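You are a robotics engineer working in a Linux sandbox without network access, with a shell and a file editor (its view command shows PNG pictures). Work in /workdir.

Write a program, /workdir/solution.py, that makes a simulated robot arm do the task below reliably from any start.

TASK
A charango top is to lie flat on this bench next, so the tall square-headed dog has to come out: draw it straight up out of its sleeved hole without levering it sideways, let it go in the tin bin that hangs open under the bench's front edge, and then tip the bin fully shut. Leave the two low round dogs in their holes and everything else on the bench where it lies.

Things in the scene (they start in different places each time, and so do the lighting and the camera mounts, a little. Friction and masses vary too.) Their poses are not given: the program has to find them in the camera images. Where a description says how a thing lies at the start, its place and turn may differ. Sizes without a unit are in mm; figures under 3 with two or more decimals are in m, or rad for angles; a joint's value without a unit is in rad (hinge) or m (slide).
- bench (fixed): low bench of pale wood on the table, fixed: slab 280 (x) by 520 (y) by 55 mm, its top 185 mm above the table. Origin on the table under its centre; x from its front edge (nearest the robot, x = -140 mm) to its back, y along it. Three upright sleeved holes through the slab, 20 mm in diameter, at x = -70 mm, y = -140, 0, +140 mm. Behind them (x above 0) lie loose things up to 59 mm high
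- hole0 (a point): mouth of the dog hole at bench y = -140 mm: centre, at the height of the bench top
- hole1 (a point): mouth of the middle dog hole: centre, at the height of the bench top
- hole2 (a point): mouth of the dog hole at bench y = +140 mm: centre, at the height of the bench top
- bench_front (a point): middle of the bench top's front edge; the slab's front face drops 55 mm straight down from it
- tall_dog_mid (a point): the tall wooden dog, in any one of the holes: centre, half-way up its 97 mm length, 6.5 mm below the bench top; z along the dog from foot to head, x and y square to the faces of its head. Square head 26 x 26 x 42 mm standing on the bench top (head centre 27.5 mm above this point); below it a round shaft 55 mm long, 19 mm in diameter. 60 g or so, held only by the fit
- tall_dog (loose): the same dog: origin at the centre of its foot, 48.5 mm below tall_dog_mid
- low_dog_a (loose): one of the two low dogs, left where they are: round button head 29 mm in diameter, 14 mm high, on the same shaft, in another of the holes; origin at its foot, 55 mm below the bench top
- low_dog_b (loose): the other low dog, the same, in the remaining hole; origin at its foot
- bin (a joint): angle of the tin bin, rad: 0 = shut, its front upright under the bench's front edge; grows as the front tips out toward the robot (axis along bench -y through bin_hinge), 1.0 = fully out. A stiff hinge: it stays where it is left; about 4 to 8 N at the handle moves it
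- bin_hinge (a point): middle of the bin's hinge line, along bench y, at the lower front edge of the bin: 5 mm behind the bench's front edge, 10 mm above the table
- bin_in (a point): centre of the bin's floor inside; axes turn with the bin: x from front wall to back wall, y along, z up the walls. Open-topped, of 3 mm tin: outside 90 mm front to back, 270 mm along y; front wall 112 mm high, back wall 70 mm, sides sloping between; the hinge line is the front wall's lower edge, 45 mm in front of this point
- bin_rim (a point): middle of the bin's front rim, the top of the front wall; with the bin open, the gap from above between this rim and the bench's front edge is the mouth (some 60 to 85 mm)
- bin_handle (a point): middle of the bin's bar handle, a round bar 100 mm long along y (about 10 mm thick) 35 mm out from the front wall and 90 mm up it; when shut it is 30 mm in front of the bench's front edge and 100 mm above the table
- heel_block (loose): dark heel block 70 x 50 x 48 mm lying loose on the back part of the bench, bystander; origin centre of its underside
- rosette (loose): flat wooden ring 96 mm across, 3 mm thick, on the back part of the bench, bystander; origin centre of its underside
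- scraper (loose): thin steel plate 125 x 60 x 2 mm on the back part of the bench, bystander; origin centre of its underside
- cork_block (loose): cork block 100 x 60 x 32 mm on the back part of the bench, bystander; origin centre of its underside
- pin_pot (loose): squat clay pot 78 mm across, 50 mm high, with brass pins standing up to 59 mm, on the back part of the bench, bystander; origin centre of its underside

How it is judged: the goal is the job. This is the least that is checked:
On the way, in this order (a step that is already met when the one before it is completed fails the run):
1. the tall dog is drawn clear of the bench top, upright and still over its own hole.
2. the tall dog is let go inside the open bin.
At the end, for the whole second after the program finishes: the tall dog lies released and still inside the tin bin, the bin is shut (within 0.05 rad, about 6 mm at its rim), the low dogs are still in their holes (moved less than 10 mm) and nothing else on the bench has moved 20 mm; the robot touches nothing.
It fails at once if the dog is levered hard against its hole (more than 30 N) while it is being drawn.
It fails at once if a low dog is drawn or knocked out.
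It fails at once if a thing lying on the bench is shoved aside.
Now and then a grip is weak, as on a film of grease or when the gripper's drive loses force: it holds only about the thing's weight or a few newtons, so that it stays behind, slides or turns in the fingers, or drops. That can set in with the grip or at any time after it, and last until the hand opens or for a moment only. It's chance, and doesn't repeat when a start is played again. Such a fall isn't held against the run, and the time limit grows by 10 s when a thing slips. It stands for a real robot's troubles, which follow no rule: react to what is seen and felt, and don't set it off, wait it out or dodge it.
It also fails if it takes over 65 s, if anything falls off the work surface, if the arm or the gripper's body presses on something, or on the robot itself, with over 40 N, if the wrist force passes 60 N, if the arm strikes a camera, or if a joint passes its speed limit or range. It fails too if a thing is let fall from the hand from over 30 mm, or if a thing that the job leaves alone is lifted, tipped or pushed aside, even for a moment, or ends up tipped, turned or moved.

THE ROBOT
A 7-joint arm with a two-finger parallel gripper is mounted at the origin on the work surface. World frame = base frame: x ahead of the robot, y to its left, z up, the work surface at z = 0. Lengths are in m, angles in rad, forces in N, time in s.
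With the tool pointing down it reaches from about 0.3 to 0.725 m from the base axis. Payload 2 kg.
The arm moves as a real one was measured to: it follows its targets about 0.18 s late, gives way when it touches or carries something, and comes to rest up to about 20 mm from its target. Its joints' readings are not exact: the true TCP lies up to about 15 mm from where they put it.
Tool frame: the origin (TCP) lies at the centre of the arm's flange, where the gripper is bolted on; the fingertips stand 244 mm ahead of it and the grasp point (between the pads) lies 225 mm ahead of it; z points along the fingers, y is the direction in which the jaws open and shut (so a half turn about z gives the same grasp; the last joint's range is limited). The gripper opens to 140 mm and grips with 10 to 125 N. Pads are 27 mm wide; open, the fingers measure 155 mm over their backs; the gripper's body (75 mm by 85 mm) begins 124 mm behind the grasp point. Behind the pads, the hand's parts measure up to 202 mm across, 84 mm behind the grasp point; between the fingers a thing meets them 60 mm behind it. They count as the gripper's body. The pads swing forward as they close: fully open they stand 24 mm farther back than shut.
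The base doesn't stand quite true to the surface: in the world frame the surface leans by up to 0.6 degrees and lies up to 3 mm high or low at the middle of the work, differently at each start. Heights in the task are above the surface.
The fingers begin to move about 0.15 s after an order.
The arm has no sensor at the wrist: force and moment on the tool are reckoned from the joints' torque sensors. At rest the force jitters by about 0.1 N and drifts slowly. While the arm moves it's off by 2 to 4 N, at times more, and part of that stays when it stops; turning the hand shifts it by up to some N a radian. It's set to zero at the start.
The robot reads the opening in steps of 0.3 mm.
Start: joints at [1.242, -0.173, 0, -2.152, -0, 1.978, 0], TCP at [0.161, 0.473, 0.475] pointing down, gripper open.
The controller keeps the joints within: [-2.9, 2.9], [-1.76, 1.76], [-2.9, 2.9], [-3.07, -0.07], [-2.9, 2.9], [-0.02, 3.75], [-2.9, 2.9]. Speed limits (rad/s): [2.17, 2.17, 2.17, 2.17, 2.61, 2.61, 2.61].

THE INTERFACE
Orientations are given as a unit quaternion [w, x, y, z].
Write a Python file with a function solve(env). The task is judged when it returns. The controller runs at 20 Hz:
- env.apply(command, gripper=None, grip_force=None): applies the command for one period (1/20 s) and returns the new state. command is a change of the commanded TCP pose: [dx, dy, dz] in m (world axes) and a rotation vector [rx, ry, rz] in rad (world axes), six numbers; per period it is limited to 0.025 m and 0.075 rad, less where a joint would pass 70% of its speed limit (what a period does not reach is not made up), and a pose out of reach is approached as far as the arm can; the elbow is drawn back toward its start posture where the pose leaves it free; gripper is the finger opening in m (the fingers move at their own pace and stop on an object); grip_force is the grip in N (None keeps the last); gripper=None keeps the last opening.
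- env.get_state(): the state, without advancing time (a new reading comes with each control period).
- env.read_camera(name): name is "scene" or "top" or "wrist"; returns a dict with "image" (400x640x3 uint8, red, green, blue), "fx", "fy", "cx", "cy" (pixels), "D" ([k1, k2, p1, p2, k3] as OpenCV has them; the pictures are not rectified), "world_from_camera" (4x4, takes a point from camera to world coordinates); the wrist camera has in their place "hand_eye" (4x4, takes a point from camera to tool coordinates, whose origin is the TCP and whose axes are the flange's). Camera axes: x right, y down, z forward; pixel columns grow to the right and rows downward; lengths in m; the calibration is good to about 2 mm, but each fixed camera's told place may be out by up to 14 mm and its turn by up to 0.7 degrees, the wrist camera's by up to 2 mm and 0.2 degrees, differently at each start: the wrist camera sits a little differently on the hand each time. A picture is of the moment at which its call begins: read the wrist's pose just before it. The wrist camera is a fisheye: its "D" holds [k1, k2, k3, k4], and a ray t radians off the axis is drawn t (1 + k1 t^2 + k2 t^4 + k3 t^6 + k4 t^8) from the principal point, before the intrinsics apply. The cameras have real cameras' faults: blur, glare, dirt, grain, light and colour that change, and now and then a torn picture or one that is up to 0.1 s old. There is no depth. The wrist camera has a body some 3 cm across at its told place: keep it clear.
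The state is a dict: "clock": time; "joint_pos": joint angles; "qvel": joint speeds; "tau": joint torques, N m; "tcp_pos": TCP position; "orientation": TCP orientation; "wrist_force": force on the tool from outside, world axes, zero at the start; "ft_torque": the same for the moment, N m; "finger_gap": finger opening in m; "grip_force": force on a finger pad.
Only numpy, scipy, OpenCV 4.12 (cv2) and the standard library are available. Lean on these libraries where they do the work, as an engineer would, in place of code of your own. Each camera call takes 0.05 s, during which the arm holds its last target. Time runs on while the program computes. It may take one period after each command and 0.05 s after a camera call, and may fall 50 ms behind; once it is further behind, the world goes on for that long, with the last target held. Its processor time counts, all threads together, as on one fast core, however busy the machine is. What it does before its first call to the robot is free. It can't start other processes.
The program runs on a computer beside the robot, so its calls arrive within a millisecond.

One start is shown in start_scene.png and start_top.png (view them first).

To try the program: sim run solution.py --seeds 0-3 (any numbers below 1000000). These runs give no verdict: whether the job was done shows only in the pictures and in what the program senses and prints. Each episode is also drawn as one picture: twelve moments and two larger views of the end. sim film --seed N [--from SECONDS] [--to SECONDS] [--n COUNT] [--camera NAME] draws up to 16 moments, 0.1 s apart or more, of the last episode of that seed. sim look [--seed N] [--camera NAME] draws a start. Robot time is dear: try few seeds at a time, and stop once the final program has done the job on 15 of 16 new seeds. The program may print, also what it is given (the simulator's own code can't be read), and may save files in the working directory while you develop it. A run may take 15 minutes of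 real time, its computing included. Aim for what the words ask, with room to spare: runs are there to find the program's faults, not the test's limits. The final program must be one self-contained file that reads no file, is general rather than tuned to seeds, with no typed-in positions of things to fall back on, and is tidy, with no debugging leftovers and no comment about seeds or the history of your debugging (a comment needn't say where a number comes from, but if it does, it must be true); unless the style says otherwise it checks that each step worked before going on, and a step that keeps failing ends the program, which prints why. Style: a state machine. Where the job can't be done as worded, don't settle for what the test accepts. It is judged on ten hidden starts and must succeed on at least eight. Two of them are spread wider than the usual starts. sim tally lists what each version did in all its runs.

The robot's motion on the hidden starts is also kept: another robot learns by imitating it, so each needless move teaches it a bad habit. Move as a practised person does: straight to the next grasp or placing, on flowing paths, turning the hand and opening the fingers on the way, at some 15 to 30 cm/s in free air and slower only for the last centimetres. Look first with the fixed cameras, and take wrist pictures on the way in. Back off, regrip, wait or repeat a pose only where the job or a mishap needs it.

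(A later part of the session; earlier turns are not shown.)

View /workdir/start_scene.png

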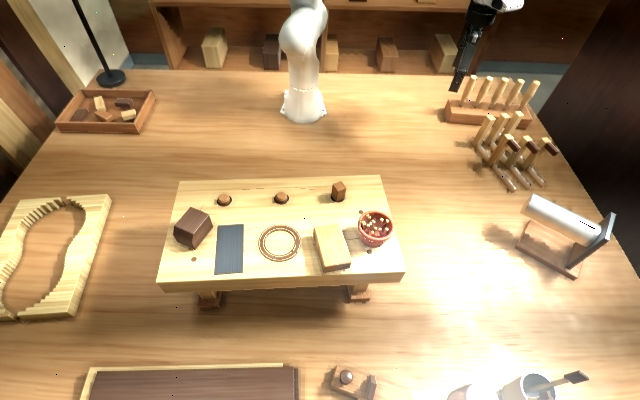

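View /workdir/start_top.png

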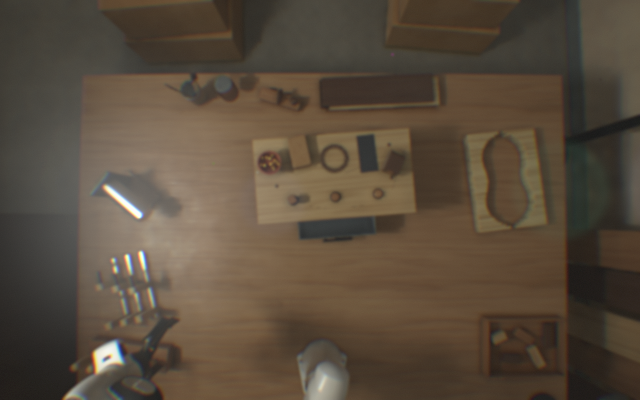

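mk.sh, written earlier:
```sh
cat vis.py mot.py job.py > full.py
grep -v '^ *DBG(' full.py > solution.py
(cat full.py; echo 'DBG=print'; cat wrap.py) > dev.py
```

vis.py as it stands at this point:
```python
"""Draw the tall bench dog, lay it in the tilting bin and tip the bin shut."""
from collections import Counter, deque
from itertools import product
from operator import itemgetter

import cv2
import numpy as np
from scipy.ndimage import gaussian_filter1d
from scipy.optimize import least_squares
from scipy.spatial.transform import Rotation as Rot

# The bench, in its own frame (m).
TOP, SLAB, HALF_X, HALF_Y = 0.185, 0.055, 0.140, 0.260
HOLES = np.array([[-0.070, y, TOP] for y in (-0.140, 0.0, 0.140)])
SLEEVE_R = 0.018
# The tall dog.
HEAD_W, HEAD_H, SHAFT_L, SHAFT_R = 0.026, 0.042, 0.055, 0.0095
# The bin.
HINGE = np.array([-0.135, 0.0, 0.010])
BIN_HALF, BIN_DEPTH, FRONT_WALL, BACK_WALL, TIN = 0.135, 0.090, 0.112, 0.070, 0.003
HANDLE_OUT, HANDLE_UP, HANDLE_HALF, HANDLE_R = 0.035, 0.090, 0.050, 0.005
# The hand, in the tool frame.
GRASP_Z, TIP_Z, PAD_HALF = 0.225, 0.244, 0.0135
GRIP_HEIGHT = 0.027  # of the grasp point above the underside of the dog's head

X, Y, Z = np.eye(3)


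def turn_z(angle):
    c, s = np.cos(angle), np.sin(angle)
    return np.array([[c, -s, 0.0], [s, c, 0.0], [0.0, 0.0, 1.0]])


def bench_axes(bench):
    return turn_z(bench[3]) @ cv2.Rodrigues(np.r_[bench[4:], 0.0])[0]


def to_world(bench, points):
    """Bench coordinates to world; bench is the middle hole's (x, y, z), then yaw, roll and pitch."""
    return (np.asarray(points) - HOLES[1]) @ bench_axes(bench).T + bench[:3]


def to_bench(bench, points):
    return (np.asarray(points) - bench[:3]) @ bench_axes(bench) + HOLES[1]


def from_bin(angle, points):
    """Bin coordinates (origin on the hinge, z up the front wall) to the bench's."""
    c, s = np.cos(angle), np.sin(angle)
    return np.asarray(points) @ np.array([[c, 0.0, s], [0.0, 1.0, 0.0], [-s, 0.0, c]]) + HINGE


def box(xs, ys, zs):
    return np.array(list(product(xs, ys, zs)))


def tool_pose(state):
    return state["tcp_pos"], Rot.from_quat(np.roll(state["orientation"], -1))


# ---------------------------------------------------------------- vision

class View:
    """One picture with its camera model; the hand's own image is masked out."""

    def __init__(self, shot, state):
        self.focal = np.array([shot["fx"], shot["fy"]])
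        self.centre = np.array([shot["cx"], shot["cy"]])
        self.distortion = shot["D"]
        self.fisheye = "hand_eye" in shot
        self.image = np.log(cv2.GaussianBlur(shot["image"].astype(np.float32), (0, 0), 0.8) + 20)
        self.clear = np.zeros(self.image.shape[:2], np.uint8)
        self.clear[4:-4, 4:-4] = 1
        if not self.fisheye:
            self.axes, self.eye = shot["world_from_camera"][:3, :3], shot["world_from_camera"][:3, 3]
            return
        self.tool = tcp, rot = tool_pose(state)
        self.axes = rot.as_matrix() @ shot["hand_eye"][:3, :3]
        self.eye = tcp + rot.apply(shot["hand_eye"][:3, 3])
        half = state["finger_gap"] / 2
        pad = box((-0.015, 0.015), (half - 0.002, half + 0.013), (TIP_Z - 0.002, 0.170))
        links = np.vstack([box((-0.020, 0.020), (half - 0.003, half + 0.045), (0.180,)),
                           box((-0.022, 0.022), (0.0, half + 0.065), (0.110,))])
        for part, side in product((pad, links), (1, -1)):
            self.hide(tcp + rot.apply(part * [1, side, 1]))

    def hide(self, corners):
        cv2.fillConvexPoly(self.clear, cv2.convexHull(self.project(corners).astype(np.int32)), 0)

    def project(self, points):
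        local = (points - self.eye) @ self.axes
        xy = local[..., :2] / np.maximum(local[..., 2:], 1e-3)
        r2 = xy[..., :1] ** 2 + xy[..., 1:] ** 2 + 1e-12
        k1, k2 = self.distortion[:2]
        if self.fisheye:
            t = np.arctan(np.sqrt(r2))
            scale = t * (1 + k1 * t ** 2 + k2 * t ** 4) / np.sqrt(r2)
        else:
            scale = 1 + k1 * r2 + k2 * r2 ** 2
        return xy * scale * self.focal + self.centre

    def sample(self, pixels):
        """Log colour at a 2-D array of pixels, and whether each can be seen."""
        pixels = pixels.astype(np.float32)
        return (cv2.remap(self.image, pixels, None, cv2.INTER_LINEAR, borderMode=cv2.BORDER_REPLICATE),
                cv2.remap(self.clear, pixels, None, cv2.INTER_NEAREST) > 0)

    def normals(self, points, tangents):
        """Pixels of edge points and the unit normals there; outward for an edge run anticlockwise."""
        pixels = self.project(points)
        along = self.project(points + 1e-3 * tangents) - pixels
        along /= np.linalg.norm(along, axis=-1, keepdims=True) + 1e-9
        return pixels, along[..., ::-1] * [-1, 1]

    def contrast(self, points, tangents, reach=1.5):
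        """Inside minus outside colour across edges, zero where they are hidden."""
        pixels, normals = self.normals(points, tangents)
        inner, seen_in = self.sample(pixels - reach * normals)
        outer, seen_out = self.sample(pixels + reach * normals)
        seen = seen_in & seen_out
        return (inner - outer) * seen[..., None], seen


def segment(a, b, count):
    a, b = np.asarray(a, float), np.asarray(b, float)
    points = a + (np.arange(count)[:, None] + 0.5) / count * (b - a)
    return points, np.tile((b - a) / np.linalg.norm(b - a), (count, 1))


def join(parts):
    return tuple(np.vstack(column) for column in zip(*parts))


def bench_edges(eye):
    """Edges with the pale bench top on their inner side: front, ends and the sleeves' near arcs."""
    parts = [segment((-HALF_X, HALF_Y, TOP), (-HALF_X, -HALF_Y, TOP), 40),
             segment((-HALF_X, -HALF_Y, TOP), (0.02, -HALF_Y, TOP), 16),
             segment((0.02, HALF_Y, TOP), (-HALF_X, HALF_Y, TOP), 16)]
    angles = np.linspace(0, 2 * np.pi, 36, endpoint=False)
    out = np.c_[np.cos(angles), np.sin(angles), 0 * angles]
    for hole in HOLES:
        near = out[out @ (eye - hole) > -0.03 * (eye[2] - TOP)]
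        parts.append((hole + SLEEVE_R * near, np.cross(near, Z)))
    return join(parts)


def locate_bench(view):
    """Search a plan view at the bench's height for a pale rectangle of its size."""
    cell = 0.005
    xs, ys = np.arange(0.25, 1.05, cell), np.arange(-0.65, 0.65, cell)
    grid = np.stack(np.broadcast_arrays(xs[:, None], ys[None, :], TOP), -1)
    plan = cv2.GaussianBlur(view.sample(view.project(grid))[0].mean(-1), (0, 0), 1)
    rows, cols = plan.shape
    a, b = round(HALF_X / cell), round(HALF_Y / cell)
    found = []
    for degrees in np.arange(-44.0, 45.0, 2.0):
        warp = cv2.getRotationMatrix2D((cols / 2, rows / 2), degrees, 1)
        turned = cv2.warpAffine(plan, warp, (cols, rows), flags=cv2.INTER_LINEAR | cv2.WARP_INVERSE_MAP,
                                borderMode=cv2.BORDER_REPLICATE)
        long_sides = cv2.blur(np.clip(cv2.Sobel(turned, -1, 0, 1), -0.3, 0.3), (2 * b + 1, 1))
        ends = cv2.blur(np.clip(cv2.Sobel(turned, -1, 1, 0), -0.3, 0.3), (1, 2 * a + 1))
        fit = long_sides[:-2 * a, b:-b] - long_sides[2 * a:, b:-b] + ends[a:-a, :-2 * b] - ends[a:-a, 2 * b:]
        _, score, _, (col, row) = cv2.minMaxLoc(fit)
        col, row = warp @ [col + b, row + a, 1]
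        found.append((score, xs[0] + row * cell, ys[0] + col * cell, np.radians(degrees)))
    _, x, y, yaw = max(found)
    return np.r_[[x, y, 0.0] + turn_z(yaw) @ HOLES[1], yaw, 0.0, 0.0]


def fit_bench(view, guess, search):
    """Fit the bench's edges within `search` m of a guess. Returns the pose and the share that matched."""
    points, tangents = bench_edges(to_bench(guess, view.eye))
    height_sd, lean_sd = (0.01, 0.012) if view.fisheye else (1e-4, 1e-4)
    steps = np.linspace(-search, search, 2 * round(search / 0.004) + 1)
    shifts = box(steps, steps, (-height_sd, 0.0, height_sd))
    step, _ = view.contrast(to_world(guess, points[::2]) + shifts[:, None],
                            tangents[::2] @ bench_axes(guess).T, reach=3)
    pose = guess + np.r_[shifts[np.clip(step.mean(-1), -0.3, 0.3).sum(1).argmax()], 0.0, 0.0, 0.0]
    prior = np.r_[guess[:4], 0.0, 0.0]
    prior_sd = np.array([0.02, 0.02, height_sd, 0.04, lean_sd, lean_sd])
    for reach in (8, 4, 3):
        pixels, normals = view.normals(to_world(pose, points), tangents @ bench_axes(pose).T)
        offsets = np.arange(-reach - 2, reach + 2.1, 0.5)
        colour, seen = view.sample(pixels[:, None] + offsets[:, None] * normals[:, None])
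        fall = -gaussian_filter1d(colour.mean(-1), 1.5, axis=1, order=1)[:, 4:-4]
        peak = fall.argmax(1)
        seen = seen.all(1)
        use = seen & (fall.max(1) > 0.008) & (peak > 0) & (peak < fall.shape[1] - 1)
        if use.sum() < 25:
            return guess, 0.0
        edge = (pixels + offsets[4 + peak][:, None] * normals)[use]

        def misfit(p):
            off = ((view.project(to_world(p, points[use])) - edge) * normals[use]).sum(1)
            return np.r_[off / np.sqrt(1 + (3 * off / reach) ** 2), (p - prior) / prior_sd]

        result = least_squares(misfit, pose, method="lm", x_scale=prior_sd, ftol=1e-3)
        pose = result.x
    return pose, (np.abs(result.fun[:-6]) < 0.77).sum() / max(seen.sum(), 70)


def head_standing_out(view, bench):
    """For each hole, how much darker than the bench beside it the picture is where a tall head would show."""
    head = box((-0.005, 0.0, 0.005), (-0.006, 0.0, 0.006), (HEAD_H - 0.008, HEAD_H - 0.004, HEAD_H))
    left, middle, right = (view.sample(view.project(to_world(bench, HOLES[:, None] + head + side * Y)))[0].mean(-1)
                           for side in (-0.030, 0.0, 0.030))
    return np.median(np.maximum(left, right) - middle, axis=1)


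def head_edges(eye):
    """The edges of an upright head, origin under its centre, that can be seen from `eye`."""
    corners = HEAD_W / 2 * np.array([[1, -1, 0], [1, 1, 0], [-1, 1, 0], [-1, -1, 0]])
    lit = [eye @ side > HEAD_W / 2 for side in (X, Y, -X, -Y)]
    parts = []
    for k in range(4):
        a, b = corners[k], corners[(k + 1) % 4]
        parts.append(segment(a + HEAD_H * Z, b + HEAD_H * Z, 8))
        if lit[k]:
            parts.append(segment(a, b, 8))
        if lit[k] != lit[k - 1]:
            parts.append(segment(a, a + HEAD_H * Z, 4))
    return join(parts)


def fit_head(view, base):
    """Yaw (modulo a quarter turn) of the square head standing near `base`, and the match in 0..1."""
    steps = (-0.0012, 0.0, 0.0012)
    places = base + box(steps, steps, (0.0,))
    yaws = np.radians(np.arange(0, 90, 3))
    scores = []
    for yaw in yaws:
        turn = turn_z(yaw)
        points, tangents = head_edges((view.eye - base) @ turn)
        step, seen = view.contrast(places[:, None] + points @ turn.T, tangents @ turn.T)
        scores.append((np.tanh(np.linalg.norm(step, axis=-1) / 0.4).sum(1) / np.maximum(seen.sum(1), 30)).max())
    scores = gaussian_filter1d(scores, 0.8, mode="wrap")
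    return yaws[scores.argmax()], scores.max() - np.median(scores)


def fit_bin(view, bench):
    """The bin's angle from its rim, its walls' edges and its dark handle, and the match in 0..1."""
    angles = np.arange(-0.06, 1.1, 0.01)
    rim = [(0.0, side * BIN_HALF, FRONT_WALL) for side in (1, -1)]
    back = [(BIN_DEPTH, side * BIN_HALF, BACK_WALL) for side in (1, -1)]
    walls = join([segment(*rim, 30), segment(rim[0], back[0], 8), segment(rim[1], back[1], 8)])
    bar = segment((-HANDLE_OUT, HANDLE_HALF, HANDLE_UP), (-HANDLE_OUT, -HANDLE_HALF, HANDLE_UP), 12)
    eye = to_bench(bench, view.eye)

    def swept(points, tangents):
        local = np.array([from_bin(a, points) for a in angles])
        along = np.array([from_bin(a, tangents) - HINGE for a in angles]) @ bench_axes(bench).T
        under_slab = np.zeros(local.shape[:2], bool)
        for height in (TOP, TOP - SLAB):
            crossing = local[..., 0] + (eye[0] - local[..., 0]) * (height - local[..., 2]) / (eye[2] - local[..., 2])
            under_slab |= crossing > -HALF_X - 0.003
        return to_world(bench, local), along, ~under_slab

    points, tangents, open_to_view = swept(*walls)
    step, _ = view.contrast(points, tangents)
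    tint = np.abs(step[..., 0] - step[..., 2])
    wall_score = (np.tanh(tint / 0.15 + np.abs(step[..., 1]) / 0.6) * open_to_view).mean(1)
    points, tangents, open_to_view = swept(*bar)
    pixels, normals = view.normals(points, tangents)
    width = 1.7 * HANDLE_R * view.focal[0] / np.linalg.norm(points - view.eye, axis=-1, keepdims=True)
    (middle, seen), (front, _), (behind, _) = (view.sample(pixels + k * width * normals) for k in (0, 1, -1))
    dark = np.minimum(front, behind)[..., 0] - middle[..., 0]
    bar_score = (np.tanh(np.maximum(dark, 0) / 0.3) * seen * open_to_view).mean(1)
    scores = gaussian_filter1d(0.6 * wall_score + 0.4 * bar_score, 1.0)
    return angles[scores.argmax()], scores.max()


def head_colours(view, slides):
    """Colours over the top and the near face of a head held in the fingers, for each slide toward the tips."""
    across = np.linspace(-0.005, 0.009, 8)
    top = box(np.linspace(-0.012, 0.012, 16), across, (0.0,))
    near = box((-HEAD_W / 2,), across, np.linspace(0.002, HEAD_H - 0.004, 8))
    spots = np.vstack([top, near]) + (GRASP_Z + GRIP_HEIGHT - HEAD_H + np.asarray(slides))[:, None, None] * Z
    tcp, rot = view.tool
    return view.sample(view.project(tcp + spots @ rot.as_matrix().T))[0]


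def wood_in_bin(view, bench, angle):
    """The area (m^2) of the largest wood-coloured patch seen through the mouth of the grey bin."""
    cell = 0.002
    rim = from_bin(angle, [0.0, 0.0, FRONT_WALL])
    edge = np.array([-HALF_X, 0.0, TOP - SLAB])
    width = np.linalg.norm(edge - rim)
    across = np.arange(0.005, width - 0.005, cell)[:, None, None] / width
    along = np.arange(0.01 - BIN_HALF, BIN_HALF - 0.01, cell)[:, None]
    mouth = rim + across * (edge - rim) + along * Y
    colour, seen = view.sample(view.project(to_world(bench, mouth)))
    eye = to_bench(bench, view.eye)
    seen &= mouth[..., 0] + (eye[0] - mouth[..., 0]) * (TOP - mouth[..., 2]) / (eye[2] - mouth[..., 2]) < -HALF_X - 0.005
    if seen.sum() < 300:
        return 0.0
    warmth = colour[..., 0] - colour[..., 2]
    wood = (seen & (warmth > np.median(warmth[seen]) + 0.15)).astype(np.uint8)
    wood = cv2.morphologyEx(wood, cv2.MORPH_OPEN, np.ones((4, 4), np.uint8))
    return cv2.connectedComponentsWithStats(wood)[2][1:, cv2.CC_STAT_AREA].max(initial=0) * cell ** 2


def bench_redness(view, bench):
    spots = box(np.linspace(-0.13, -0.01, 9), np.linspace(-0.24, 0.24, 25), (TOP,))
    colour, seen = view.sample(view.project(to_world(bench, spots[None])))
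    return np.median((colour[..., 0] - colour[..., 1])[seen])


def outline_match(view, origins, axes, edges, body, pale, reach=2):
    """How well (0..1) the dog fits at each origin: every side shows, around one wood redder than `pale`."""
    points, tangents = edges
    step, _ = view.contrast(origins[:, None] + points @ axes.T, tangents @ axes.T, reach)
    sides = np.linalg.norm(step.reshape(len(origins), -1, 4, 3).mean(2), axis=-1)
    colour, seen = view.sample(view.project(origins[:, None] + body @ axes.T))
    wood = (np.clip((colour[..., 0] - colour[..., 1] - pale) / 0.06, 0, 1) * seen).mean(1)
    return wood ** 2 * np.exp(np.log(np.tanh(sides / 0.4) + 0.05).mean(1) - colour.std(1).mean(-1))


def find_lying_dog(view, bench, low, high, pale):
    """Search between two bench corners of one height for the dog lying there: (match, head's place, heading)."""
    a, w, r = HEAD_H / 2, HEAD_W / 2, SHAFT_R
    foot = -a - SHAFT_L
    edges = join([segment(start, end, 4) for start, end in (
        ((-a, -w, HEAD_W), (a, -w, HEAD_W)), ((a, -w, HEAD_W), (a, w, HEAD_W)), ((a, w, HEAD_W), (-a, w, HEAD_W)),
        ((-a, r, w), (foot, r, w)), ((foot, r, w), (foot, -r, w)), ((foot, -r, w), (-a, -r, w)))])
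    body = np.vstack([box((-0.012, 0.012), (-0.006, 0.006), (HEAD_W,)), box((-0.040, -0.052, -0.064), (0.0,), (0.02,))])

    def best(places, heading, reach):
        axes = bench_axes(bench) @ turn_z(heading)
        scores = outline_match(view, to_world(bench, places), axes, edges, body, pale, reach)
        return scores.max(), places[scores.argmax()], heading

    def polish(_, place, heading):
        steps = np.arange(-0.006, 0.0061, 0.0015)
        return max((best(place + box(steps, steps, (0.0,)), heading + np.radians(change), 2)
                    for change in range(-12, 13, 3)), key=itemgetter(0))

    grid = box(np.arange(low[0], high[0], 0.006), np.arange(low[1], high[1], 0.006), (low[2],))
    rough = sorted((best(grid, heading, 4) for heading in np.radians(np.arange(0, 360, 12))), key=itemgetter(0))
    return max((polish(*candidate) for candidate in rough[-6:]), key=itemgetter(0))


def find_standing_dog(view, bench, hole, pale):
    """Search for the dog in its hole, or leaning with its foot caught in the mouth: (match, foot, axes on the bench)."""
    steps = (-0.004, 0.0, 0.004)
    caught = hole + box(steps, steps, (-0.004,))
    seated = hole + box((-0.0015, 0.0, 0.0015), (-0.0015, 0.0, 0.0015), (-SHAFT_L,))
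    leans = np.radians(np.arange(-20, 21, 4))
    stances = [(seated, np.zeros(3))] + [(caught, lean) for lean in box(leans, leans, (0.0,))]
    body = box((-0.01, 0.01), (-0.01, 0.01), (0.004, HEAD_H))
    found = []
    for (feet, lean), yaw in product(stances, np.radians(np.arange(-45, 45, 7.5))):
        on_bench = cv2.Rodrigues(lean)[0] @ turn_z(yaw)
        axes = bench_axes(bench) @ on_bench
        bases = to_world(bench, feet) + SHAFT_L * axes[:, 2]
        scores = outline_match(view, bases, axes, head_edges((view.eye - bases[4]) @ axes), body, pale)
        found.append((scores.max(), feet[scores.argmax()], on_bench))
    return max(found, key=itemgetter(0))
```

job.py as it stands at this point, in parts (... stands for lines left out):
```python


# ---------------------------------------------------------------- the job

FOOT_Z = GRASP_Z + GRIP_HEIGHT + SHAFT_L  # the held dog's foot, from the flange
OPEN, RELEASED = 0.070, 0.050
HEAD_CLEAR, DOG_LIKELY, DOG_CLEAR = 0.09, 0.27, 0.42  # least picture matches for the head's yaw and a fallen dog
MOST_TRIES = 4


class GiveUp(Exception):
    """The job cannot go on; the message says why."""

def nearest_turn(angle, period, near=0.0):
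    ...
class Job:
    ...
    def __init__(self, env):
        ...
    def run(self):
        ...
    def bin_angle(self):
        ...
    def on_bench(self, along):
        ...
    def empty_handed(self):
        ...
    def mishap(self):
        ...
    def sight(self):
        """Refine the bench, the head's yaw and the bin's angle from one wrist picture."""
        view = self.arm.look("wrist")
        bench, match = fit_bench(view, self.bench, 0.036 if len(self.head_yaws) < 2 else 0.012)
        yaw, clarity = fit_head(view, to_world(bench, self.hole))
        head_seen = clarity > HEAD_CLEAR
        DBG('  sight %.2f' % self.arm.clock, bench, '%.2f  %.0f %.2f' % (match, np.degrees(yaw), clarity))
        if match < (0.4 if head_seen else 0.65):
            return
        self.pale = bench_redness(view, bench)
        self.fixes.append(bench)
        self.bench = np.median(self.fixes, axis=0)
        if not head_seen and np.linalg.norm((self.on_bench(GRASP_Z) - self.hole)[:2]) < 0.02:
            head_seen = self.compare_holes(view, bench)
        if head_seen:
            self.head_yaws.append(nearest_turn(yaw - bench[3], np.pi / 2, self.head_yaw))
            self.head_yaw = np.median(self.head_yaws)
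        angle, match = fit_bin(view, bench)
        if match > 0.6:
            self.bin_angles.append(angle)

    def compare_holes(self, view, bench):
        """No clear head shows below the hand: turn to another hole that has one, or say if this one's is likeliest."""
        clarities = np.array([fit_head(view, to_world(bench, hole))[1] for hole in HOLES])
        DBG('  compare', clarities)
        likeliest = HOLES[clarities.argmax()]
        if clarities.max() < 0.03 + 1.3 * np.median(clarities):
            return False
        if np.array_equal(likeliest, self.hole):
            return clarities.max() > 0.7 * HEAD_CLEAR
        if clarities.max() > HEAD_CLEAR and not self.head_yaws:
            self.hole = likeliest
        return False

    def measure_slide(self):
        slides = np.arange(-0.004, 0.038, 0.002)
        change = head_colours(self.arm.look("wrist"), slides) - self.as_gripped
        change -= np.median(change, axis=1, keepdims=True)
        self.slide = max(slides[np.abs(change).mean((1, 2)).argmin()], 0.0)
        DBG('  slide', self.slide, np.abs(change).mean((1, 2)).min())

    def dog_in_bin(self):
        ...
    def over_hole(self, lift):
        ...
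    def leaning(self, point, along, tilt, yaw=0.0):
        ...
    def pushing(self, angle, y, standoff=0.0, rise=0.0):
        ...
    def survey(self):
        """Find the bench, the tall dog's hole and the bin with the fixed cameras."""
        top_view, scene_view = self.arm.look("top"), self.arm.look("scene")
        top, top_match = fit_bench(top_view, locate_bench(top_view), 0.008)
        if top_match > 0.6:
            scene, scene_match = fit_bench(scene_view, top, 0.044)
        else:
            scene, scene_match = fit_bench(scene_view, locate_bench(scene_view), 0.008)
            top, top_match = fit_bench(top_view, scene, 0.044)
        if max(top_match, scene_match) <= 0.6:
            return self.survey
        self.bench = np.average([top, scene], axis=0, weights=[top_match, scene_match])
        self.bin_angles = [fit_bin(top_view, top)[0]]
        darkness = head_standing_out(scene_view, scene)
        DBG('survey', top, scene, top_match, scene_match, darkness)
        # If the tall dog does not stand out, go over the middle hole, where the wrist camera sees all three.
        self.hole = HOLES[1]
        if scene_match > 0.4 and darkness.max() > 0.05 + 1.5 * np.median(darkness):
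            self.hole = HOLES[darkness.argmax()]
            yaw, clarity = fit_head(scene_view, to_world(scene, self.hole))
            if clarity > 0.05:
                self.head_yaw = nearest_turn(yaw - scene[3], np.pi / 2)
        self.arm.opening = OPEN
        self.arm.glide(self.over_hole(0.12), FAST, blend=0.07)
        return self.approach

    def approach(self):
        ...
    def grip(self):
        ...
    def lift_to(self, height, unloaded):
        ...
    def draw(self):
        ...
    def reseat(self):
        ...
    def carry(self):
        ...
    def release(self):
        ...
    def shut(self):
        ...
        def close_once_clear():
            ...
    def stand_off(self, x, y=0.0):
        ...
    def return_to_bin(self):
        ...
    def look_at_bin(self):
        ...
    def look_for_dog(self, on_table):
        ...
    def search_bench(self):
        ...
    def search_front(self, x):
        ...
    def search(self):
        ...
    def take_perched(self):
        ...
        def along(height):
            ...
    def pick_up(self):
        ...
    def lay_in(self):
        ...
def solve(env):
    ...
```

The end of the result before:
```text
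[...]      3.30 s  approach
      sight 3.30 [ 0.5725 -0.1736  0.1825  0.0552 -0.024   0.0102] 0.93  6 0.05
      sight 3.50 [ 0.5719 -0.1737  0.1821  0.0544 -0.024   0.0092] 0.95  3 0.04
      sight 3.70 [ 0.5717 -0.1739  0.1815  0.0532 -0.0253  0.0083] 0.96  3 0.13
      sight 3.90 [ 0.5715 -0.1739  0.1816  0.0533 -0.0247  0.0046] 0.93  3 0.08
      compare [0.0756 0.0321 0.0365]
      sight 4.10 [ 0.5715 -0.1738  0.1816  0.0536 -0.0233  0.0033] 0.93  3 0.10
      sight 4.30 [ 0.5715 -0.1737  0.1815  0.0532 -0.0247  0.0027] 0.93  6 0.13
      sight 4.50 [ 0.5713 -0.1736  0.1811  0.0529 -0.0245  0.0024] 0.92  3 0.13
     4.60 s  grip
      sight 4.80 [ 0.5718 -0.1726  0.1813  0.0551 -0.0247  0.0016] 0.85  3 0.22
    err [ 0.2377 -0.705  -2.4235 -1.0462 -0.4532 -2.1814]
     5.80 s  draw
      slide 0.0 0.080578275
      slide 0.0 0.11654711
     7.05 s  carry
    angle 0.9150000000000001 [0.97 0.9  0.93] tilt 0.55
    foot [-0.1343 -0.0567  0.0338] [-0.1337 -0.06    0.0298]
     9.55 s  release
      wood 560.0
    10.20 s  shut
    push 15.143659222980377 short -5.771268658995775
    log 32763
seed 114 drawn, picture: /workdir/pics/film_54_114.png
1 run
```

```bash
cd /workdir; cat > a7.py <<'E'
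from vis import *
import pickle
ims=[]
for k,idx in(('13533',(5,8,40)),('32763',(3,5,8)),('69063',(6,11,12))):
    d=pickle.load(open('d/r_%s.pkl'%k,'rb')); h=HOLES[2] if k=='13533' else d['hole']
    for i in idx:
        _,s,r,b=d['fr'][i]; v=View(r,s); b,_=fit_bench(v,b,.012); base=to_world(b,h); y,c=fit_head(v,base); T=turn_z(y); u=v.project(base+.02*Z).astype(int)
        im=cv2.resize(r['image'][...,::-1],None,fx=5,fy=5,interpolation=2)
        for p in v.project(base+head_edges((v.eye-base)@T)[0]@T.T): cv2.circle(im,tuple(int(x) for x in p*5+2),2,(0,255,0),-1)
        ims.append(im[u[1]*5-250:u[1]*5+250,u[0]*5-250:u[0]*5+250])
cv2.imwrite('pics/r.png',np.vstack([np.hstack(ims[i:i+3]) for i in (0,3,6)]))
E
python3 a7.py
```

View /workdir/pics/r.png

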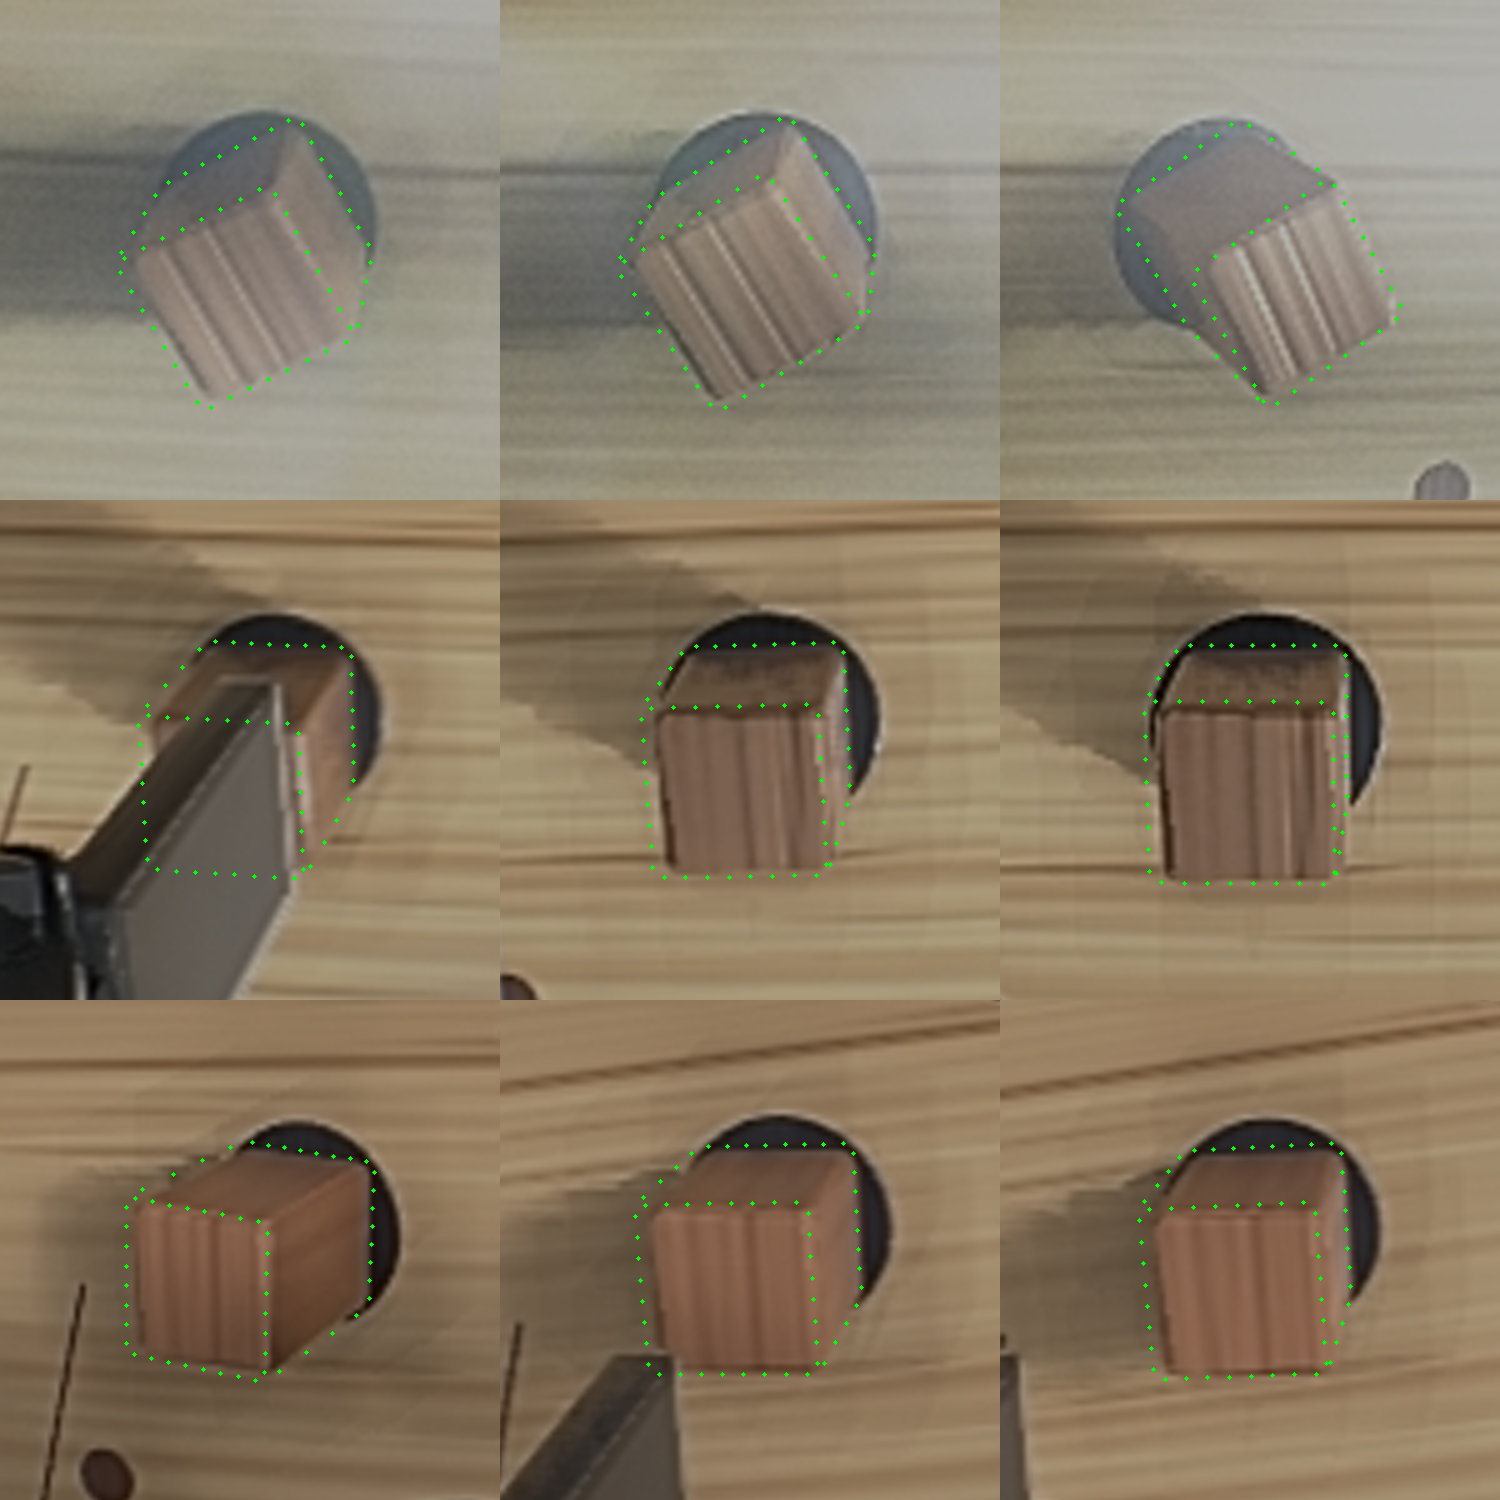

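```bash
cd /workdir; cat > a8.py <<'E'
from vis import *
import vis,pickle,glob,os
S=[]
for f in sorted(glob.glob('d/r_*')):
    d=pickle.load(open(f,'rb')); h=HOLES[2] if '13533' in f else d['hole']; n=0
    for j,(c,s,r,b) in enumerate(d['fr']):
        if c!='wrist': continue
        if s['finger_gap']<.06: break
        if j>14 and j%8: continue
        v=View(r,s); b,m=fit_bench(v,b,.036)
        if m>.6: S.append((f,v,b,h))
def fh(view,base,W,chroma,k,reach,st):
    steps=(-st,0,st); places=base+box(steps,steps,(0.,)); yaws=np.radians(np.arange(0,90,3)); A=[]
    mix=np.array([[1,1,1],[chroma,-chroma,0],[0,chroma/2,-chroma/2]]).T/3
    for yaw in yaws:
        T=turn_z(yaw); p,t=head_edges((view.eye-base)@T); p=p*[W/.026,W/.026,1]
        step,seen=view.contrast(places[:,None]+p@T.T,t@T.T,reach); A.append((np.linalg.norm(step@mix,axis=-1),seen))
    allv=np.concatenate([a[s] for a,s in A])
    if len(allv)<270*30: return None
    sc=np.mean(allv)*k+.005
    s=np.array([(np.tanh(a/sc).sum(1)/np.maximum(s.sum(1),30)).max() for a,s in A]); s=gaussian_filter1d(s,.8,mode='wrap')
    return yaws[s.argmax()],s.max()-np.median(s)
for cfg in [(.026,0,1.5,1.5,.0012),(.0245,0,1.5,1.5,.0012),(.0245,6,1.5,1.5,.0012),(.0245,12,1.5,1.5,.0012),(.024,12,1.5,1.2,.001),(.0245,12,1.,1.2,.001),(.0245,12,1.,1.,.0008),(.0235,12,1.,1.2,.001),(.0245,20,1.,1.2,.001)]:
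    T={};L=[]
    for f,v,b,h in S:
        for H in HOLES:
            r=fh(v,to_world(b,H),*cfg)
            if r is None: continue
            if H[1]==h[1]: T.setdefault(f,[]).append(r)
            else: L.append(r[1])
    a=[x[1] for t in T.values() for x in t]
    print(cfg,'tall',np.percentile(a,[0,5,25,50]).round(3),'per-run med',[round(float(np.median([x[1] for x in t])),2) for t in T.values()],'low',np.percentile(L,[50,90,98,100]).round(3),'yawsd',np.round([np.degrees(np.std(np.angle(np.exp(4j*(np.array([x[0] for x in t])-t[-1][0])))/4)) for t in T.values()]))
E
python3 a8.py
```

```text
(0.026, 0, 1.5, 1.5, 0.0012) tall [0.066 0.074 0.095 0.127] per-run med [0.09, 0.14, 0.15, 0.16, 0.19, 0.13, 0.16, 0.13] low [0.033 0.052 0.065 0.101] yawsd [3. 2. 1. 1. 1. 1. 1. 2.]
(0.0245, 0, 1.5, 1.5, 0.0012) tall [0.137 0.145 0.179 0.188] per-run med [0.19, 0.2, 0.19, 0.22, 0.24, 0.16, 0.18, 0.18] low [0.034 0.055 0.068 0.095] yawsd [1. 1. 1. 1. 2. 2. 2. 2.]
(0.0245, 6, 1.5, 1.5, 0.0012) tall [0.129 0.15  0.174 0.191] per-run med [0.19, 0.18, 0.2, 0.23, 0.23, 0.15, 0.19, 0.19] low [0.033 0.047 0.06  0.064] yawsd [1. 1. 1. 0. 2. 2. 1. 1.]
(0.0245, 12, 1.5, 1.5, 0.0012) tall [0.112 0.144 0.171 0.182] per-run med [0.18, 0.17, 0.21, 0.24, 0.22, 0.15, 0.19, 0.18] low [0.032 0.049 0.064 0.068] yawsd [0. 1. 1. 0. 2. 0. 1. 1.]
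(0.024, 12, 1.5, 1.2, 0.001) tall [0.145 0.161 0.187 0.208] per-run med [0.21, 0.18, 0.24, 0.26, 0.23, 0.19, 0.2, 0.19] low [0.034 0.048 0.059 0.072] yawsd [1. 1. 0. 0. 1. 0. 1. 1.]
(0.0245, 12, 1.0, 1.2, 0.001) tall [0.115 0.163 0.182 0.194] per-run med [0.19, 0.2, 0.24, 0.27, 0.24, 0.17, 0.21, 0.19] low [0.036 0.053 0.065 0.077] yawsd [1. 1. 1. 0. 1. 1. 1. 1.]
(0.0245, 12, 1.0, 1.0, 0.0008) tall [0.121 0.169 0.191 0.203] per-run med [0.2, 0.21, 0.26, 0.29, 0.25, 0.19, 0.22, 0.19] low [0.035 0.051 0.068 0.085] yawsd [1. 1. 1. 0. 1. 2. 1. 1.]
(0.0235, 12, 1.0, 1.2, 0.001) tall [0.133 0.149 0.182 0.199] per-run med [0.21, 0.16, 0.24, 0.25, 0.21, 0.2, 0.2, 0.17] low [0.036 0.054 0.069 0.083] yawsd [1. 1. 0. 0. 2. 1. 2. 1.]
(0.0245, 20, 1.0, 1.2, 0.001) tall [0.095 0.147 0.171 0.183] per-run med [0.18, 0.2, 0.24, 0.27, 0.23, 0.17, 0.21, 0.17] low [0.035 0.054 0.066 0.08 ] yawsd [2. 1. 1. 0. 1. 1. 1. 2.]
```

```bash
cd /workdir; python3 - <<'E'
s=open('vis.py').read()
a=s.index('def fit_head'); b=s.index('def fit_bin')
s=s[:a]+'''def fit_head(view, base):
    """Yaw (modulo a quarter turn) of a square head standing near `base`, and how clearly that yaw stands out."""
    steps = (-0.001, 0.0, 0.001)
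    places = base + box(steps, steps, (0.0,))
    yaws = np.radians(np.arange(0, 90, 3))
    light_and_hue = np.array([[1, 1, 1], [8, -8, 0], [0, 4, -4]]).T / 3
    tried = []
    for yaw in yaws:
        turn = turn_z(yaw)
        points, tangents = head_edges((view.eye - base) @ turn)
        step, seen = view.contrast(places[:, None] + points @ turn.T, tangents @ turn.T, 1.2)
        tried.append((np.linalg.norm(step @ light_and_hue, axis=-1), seen))
    strengths = np.concatenate([strength[seen] for strength, seen in tried])
    if len(strengths) < 30 * len(places) * len(yaws):
        return 0.0, 0.0
    usual = 1.5 * strengths.mean() + 0.005
    scores = [(np.tanh(strength / usual).sum(1) / np.maximum(seen.sum(1), 30)).max() for strength, seen in tried]
    scores = gaussian_filter1d(scores, 0.8, mode="wrap")
    return yaws[scores.argmax()], scores.max() - np.median(scores)


'''+s[b:]
s=s.replace("corners = HEAD_W / 2 * np.array(","corners = HEAD_SEEN / 2 * np.array(").replace("eye @ side > HEAD_W / 2","eye @ side > HEAD_SEEN / 2")
s=s.replace("# The bin.\n","HEAD_SEEN = 0.024  # width of the head's outline as it shows in pictures\n# The bin.\n")
s=s.replace("a, w, r = HEAD_H / 2, HEAD_W / 2, SHAFT_R","a, w, r = HEAD_H / 2, HEAD_SEEN / 2, SHAFT_R")
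open('vis.py','w').write(s)
s=open('job.py').read()
a=s.index('    def compare_holes'); b=s.index('    def measure_slide')
s=s[:a]+s[b:]
s=s.replace("""        if not head_seen and np.linalg.norm((self.on_bench(GRASP_Z) - self.hole)[:2]) < 0.02:
            head_seen = self.compare_holes(view, bench)
""","")
s=s.replace("""            self.head_yaw = np.median(self.head_yaws)
""","""            self.head_yaw = np.median(self.head_yaws)
        elif clarity > 0 and not self.head_yaws:
            for hole in HOLES[HOLES[:, 1] != self.hole[1]]:
                if fit_head(view, to_world(bench, hole))[1] > 1.2 * HEAD_CLEAR:
                    self.hole = hole
""")
s=s.replace("= 0.09, 0.27, 0.42","= 0.10, 0.27, 0.42").replace("            if clarity > 0.05:","            DBG('   scene yaw', np.degrees(yaw), clarity)\n            if clarity > 0.07:")
s=s.replace('''"""Refine the bench, the head's yaw and the bin's angle from one wrist picture."""''','''"""Refine the bench, the choice of hole, the head's yaw and the bin's angle from one wrist picture."""''')
open('job.py','w').write(s)
E
sh mk.sh; sim run dev.py --seeds 118 | cut -c1-150; sim run dev.py --seeds 4-11 > o1.txt; grep -v -e 'sight' -e survey -e drawn -e printed o1.txt | cut -c1-150
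```

```text
seed 118: ran (18.6 s)
  peaks (forces smoothed over 0.04 s; joint_speed as a share of its limit): {'wrist_N': 21.22, 'joint_speed': 0.56}
  printed:
     0.00 s  survey
    survey [ 0.5986 -0.0169  0.185  -0.0919 -0.     -0.    ] [ 0.5968 -0.0245  0.185  -0.0819  0.      0.    ] 0.9851851851851852 0.7401574803149606 [
       scene yaw 29.999999999999996 0.023904613441502298
     2.30 s  approach
      sight 2.30 [ 0.6045 -0.0307  0.1893 -0.0892  0.0006  0.001 ] 0.64  0 0.00
      sight 2.50 [ 0.6046 -0.0323  0.1874 -0.0943 -0.0111 -0.0006] 0.99  24 0.20
      sight 2.70 [ 0.6044 -0.0325  0.1871 -0.0952 -0.0132  0.0015] 0.99  24 0.22
      sight 2.90 [ 0.6043 -0.0323  0.1869 -0.095  -0.015   0.001 ] 0.99  24 0.24
      sight 3.10 [ 0.6044 -0.0323  0.1867 -0.0926 -0.0152 -0.    ] 0.99  24 0.22
      sight 3.30 [ 0.6047 -0.0324  0.1864 -0.0916 -0.0135  0.0032] 0.98  24 0.20
      sight 3.50 [ 0.6049 -0.0323  0.1862 -0.0909 -0.0124  0.0009] 0.97  24 0.21
     3.65 s  grip
      sight 3.85 [ 0.6045 -0.0313  0.1859 -0.0931 -0.0142  0.0033] 1.00  21 0.23
    err [ 1.192  -1.0706 -4.0966 -0.6702 -0.8021  0.9746]
     4.80 s  draw
      slide 0.014000000000000002 0.10296859
      slide 0.0 0.034645658
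     5.50 s  reseat
     6.50 s  grip
    err [ 2.7598 -1.4928 -0.5179 -1.8036  0.2129 -1.6828]
     6.90 s  draw
      slide 0.016 0.11546852
      slide 0.0 0.027976863
     7.60 s  reseat
     8.60 s  grip
    err [ 3.1847 -1.9272 -0.6268 -1.9737  0.3978 -3.1762]
     9.00 s  draw
      slide 0.004 0.13644369
      slide 0.0 0.047969654
    10.25 s  carry
    angle 0.6900000000000002 [0.65 0.69 0.69 0.67 0.67 0.69] tilt 0.4700000000000002
    foot [-0.1324  0.0568  0.0318] [-0.1293  0.06    0.029 ]
    13.00 s  release
      wood 668.0
    13.65 s  shut
    push 15.652413351284416 short 0.5437154915467742
    log 13533
seed 118 drawn, picture: /workdir/pics/film_55_118.png
1 run
seed 4: ran (14.8 s)
  peaks (forces smoothed over 0.04 s; joint_speed as a share of its limit): {'wrist_N': 19.51, 'joint_speed': 0.63}
       scene yaw 66.0 0.04090144298495568
     2.55 s  approach
     3.85 s  grip
    err [ 1.2589 -2.6961 -2.2887 -1.3585 -1.4487  0.4603]
     5.05 s  draw
      slide 0.0 0.03566907
      slide 0.0 0.041854486
     6.25 s  carry
    angle 0.8300000000000001 [0.78 0.81 0.83 0.83 0.86 0.96] tilt 0.55
    foot [-0.1347 -0.004   0.0332] [-0.132   0.      0.0296]
     8.80 s  release
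      wood 652.0
     9.45 s  shut
    push 15.17991022700748 short -0.5748371303522105
    log 58403
seed 5: ran (14.55 s)
  peaks (forces smoothed over 0.04 s; joint_speed as a share of its limit): {'wrist_N': 19.27, 'joint_speed': 0.55}
       scene yaw 48.00000000000001 0.04764345922730473
     2.50 s  approach
     3.90 s  grip
    err [ 0.6524  2.6559 -4.4558  0.3878 -0.7415  0.0805]
     5.10 s  draw
      slide 0.0 0.04267611
      slide 0.0 0.055164598
     6.40 s  carry
    angle 0.7300000000000002 [0.75 0.71 0.68 0.73 0.73 0.73 0.73] tilt 0.5100000000000002
    foot [-0.1335 -0.0641  0.0307] [-0.13   -0.06    0.0292]
     9.05 s  release
      wood 636.0
     9.70 s  shut
    push 15.299858126739238 short -2.422766073057381
    log 99300
seed 6: ran (17.85 s)
  peaks (forces smoothed over 0.04 s; joint_speed as a share of its limit): {'wrist_N': 20.14, 'joint_speed': 0.65}
       scene yaw 78.0 0.03705909413210218
     3.25 s  approach
     4.55 s  grip
    err [-0.9945 -0.7174 -4.4131 -0.8353 -0.3865 -0.754 ]
     5.75 s  draw
      slide 0.030000000000000002 0.06838392
      slide 0.034 0.064604856
     6.40 s  reseat
     7.25 s  grip
    err [ 1.2694 -2.0122 -1.4829 -0.8447 -0.1438 -0.5229]
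     8.20 s  draw
      slide 0.0 0.06522481
      slide 0.0 0.08809979
     9.50 s  carry
    angle 0.7300000000000002 [0.75 0.72 0.73 0.73 0.74 0.75] tilt 0.5100000000000002
    foot [-0.1331 -0.055   0.0307] [-0.13   -0.06    0.0292]
    12.05 s  release
      wood 616.0
    12.70 s  shut
    push 15.09375084596775 short -5.994169143036102
    log 24726
seed 7: ran (14.6 s)
  peaks (forces smoothed over 0.04 s; joint_speed as a share of its limit): {'wrist_N': 19.08, 'joint_speed': 0.55}
       scene yaw 18.0 0.06728254649022747
     2.15 s  approach
     3.50 s  grip
    err [-1.4938 -0.7388 -3.9057 -0.334  -0.6212  1.1412]
     4.70 s  draw
      slide 0.0 0.05864174
      slide 0.0 0.06835468
     5.90 s  carry
    angle 0.8450000000000001 [0.84 0.84 0.84 0.85 0.84 0.85 0.85] tilt 0.55
    foot [-0.1342  0.0571  0.0342] [-0.1323  0.06    0.0296]
     8.65 s  release
      wood 544.0
     9.30 s  shut
    push 15.399885992063714 short 1.6854510095061999
    log 44209
seed 8: ran (14.35 s)
  peaks (forces smoothed over 0.04 s; joint_speed as a share of its limit): {'wrist_N': 17.79, 'joint_speed': 0.64}
       scene yaw 87.0 0.0971725042162318
     2.60 s  approach
     3.50 s  grip
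    err [-0.5532 -1.338  -3.1216 -0.6586 -0.844  -1.172 ]
     4.70 s  draw
      slide 0.002 0.043972887
      slide 0.0 0.0634809
     5.95 s  carry
    angle 0.8500000000000001 [0.95 0.83 0.84 0.85 0.88 0.96] tilt 0.55
    foot [-0.1356 -0.0634  0.0332] [-0.1324 -0.06    0.0297]
     8.50 s  release
      wood 620.0
     9.15 s  shut
    push 15.448781252306812 short -2.5420746161014582
    log 59966
seed 9: ran (15.15 s)
  peaks (forces smoothed over 0.04 s; joint_speed as a share of its limit): {'wrist_N': 18.65, 'joint_speed': 0.58}
       scene yaw 24.000000000000004 0.01830135234531538
     2.50 s  approach
     4.00 s  grip
    err [ 2.4628  1.0867 -2.2367 -1.5918 -0.1882 -4.4124]
     5.25 s  draw
      slide 0.0 0.034384888
      slide 0.0 0.033435542
     6.45 s  carry
    angle 0.9250000000000002 [0.96 0.91 0.94] tilt 0.5310344827586208
    foot [-0.1372  0.0017  0.0336] [-0.1339  0.      0.0298]
     9.05 s  release
      wood 572.0
     9.70 s  shut
    push 15.333708958024097 short -3.31231542955261
    log 38632
seed 10: ran (15.0 s)
  peaks (forces smoothed over 0.04 s; joint_speed as a share of its limit): {'wrist_N': 22.16, 'joint_speed': 0.6}
       scene yaw 21.0 0.05808104279157478
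     3.05 s  approach
     4.55 s  grip
    err [ 2.3355 -1.3961 -2.7591 -1.2293 -0.6534  0.6024]
     5.70 s  draw
      slide 0.0 0.06038533
      slide 0.0 0.07953737
     6.95 s  carry
    angle 0.7400000000000002 [0.7  0.74 0.72 0.76 0.77 0.73 0.74 0.73 0.73 0.74] tilt 0.5200000000000002
    foot [-0.134  -0.0585  0.0332] [-0.1302 -0.06    0.0292]
     9.45 s  release
      wood 624.0
    10.10 s  shut
    push 16.077013209538094 short -2.571134393675859
    log 59730
seed 11: ran (14.8 s)
  peaks (forces smoothed over 0.04 s; joint_speed as a share of its limit): {'wrist_N': 18.14, 'joint_speed': 0.68}
       scene yaw 59.99999999999999 0.0680625872284143
     2.55 s  approach
     3.85 s  grip
    err [-2.0609 -1.495  -1.1603  0.4864 -0.9919  4.9097]
     5.10 s  draw
      slide 0.0 0.0301997
      slide 0.0 0.03237705
     6.35 s  carry
    angle 0.8850000000000001 [0.86 0.87 0.87 0.9  0.94] tilt 0.55
    foot [-0.1351  0.0582  0.0341] [-0.1331  0.06    0.0297]
     8.95 s  release
      wood 696.0
     9.60 s  shut
    push 15.26176192000791 short 1.3807769444917857
    log 73048
8 run
```

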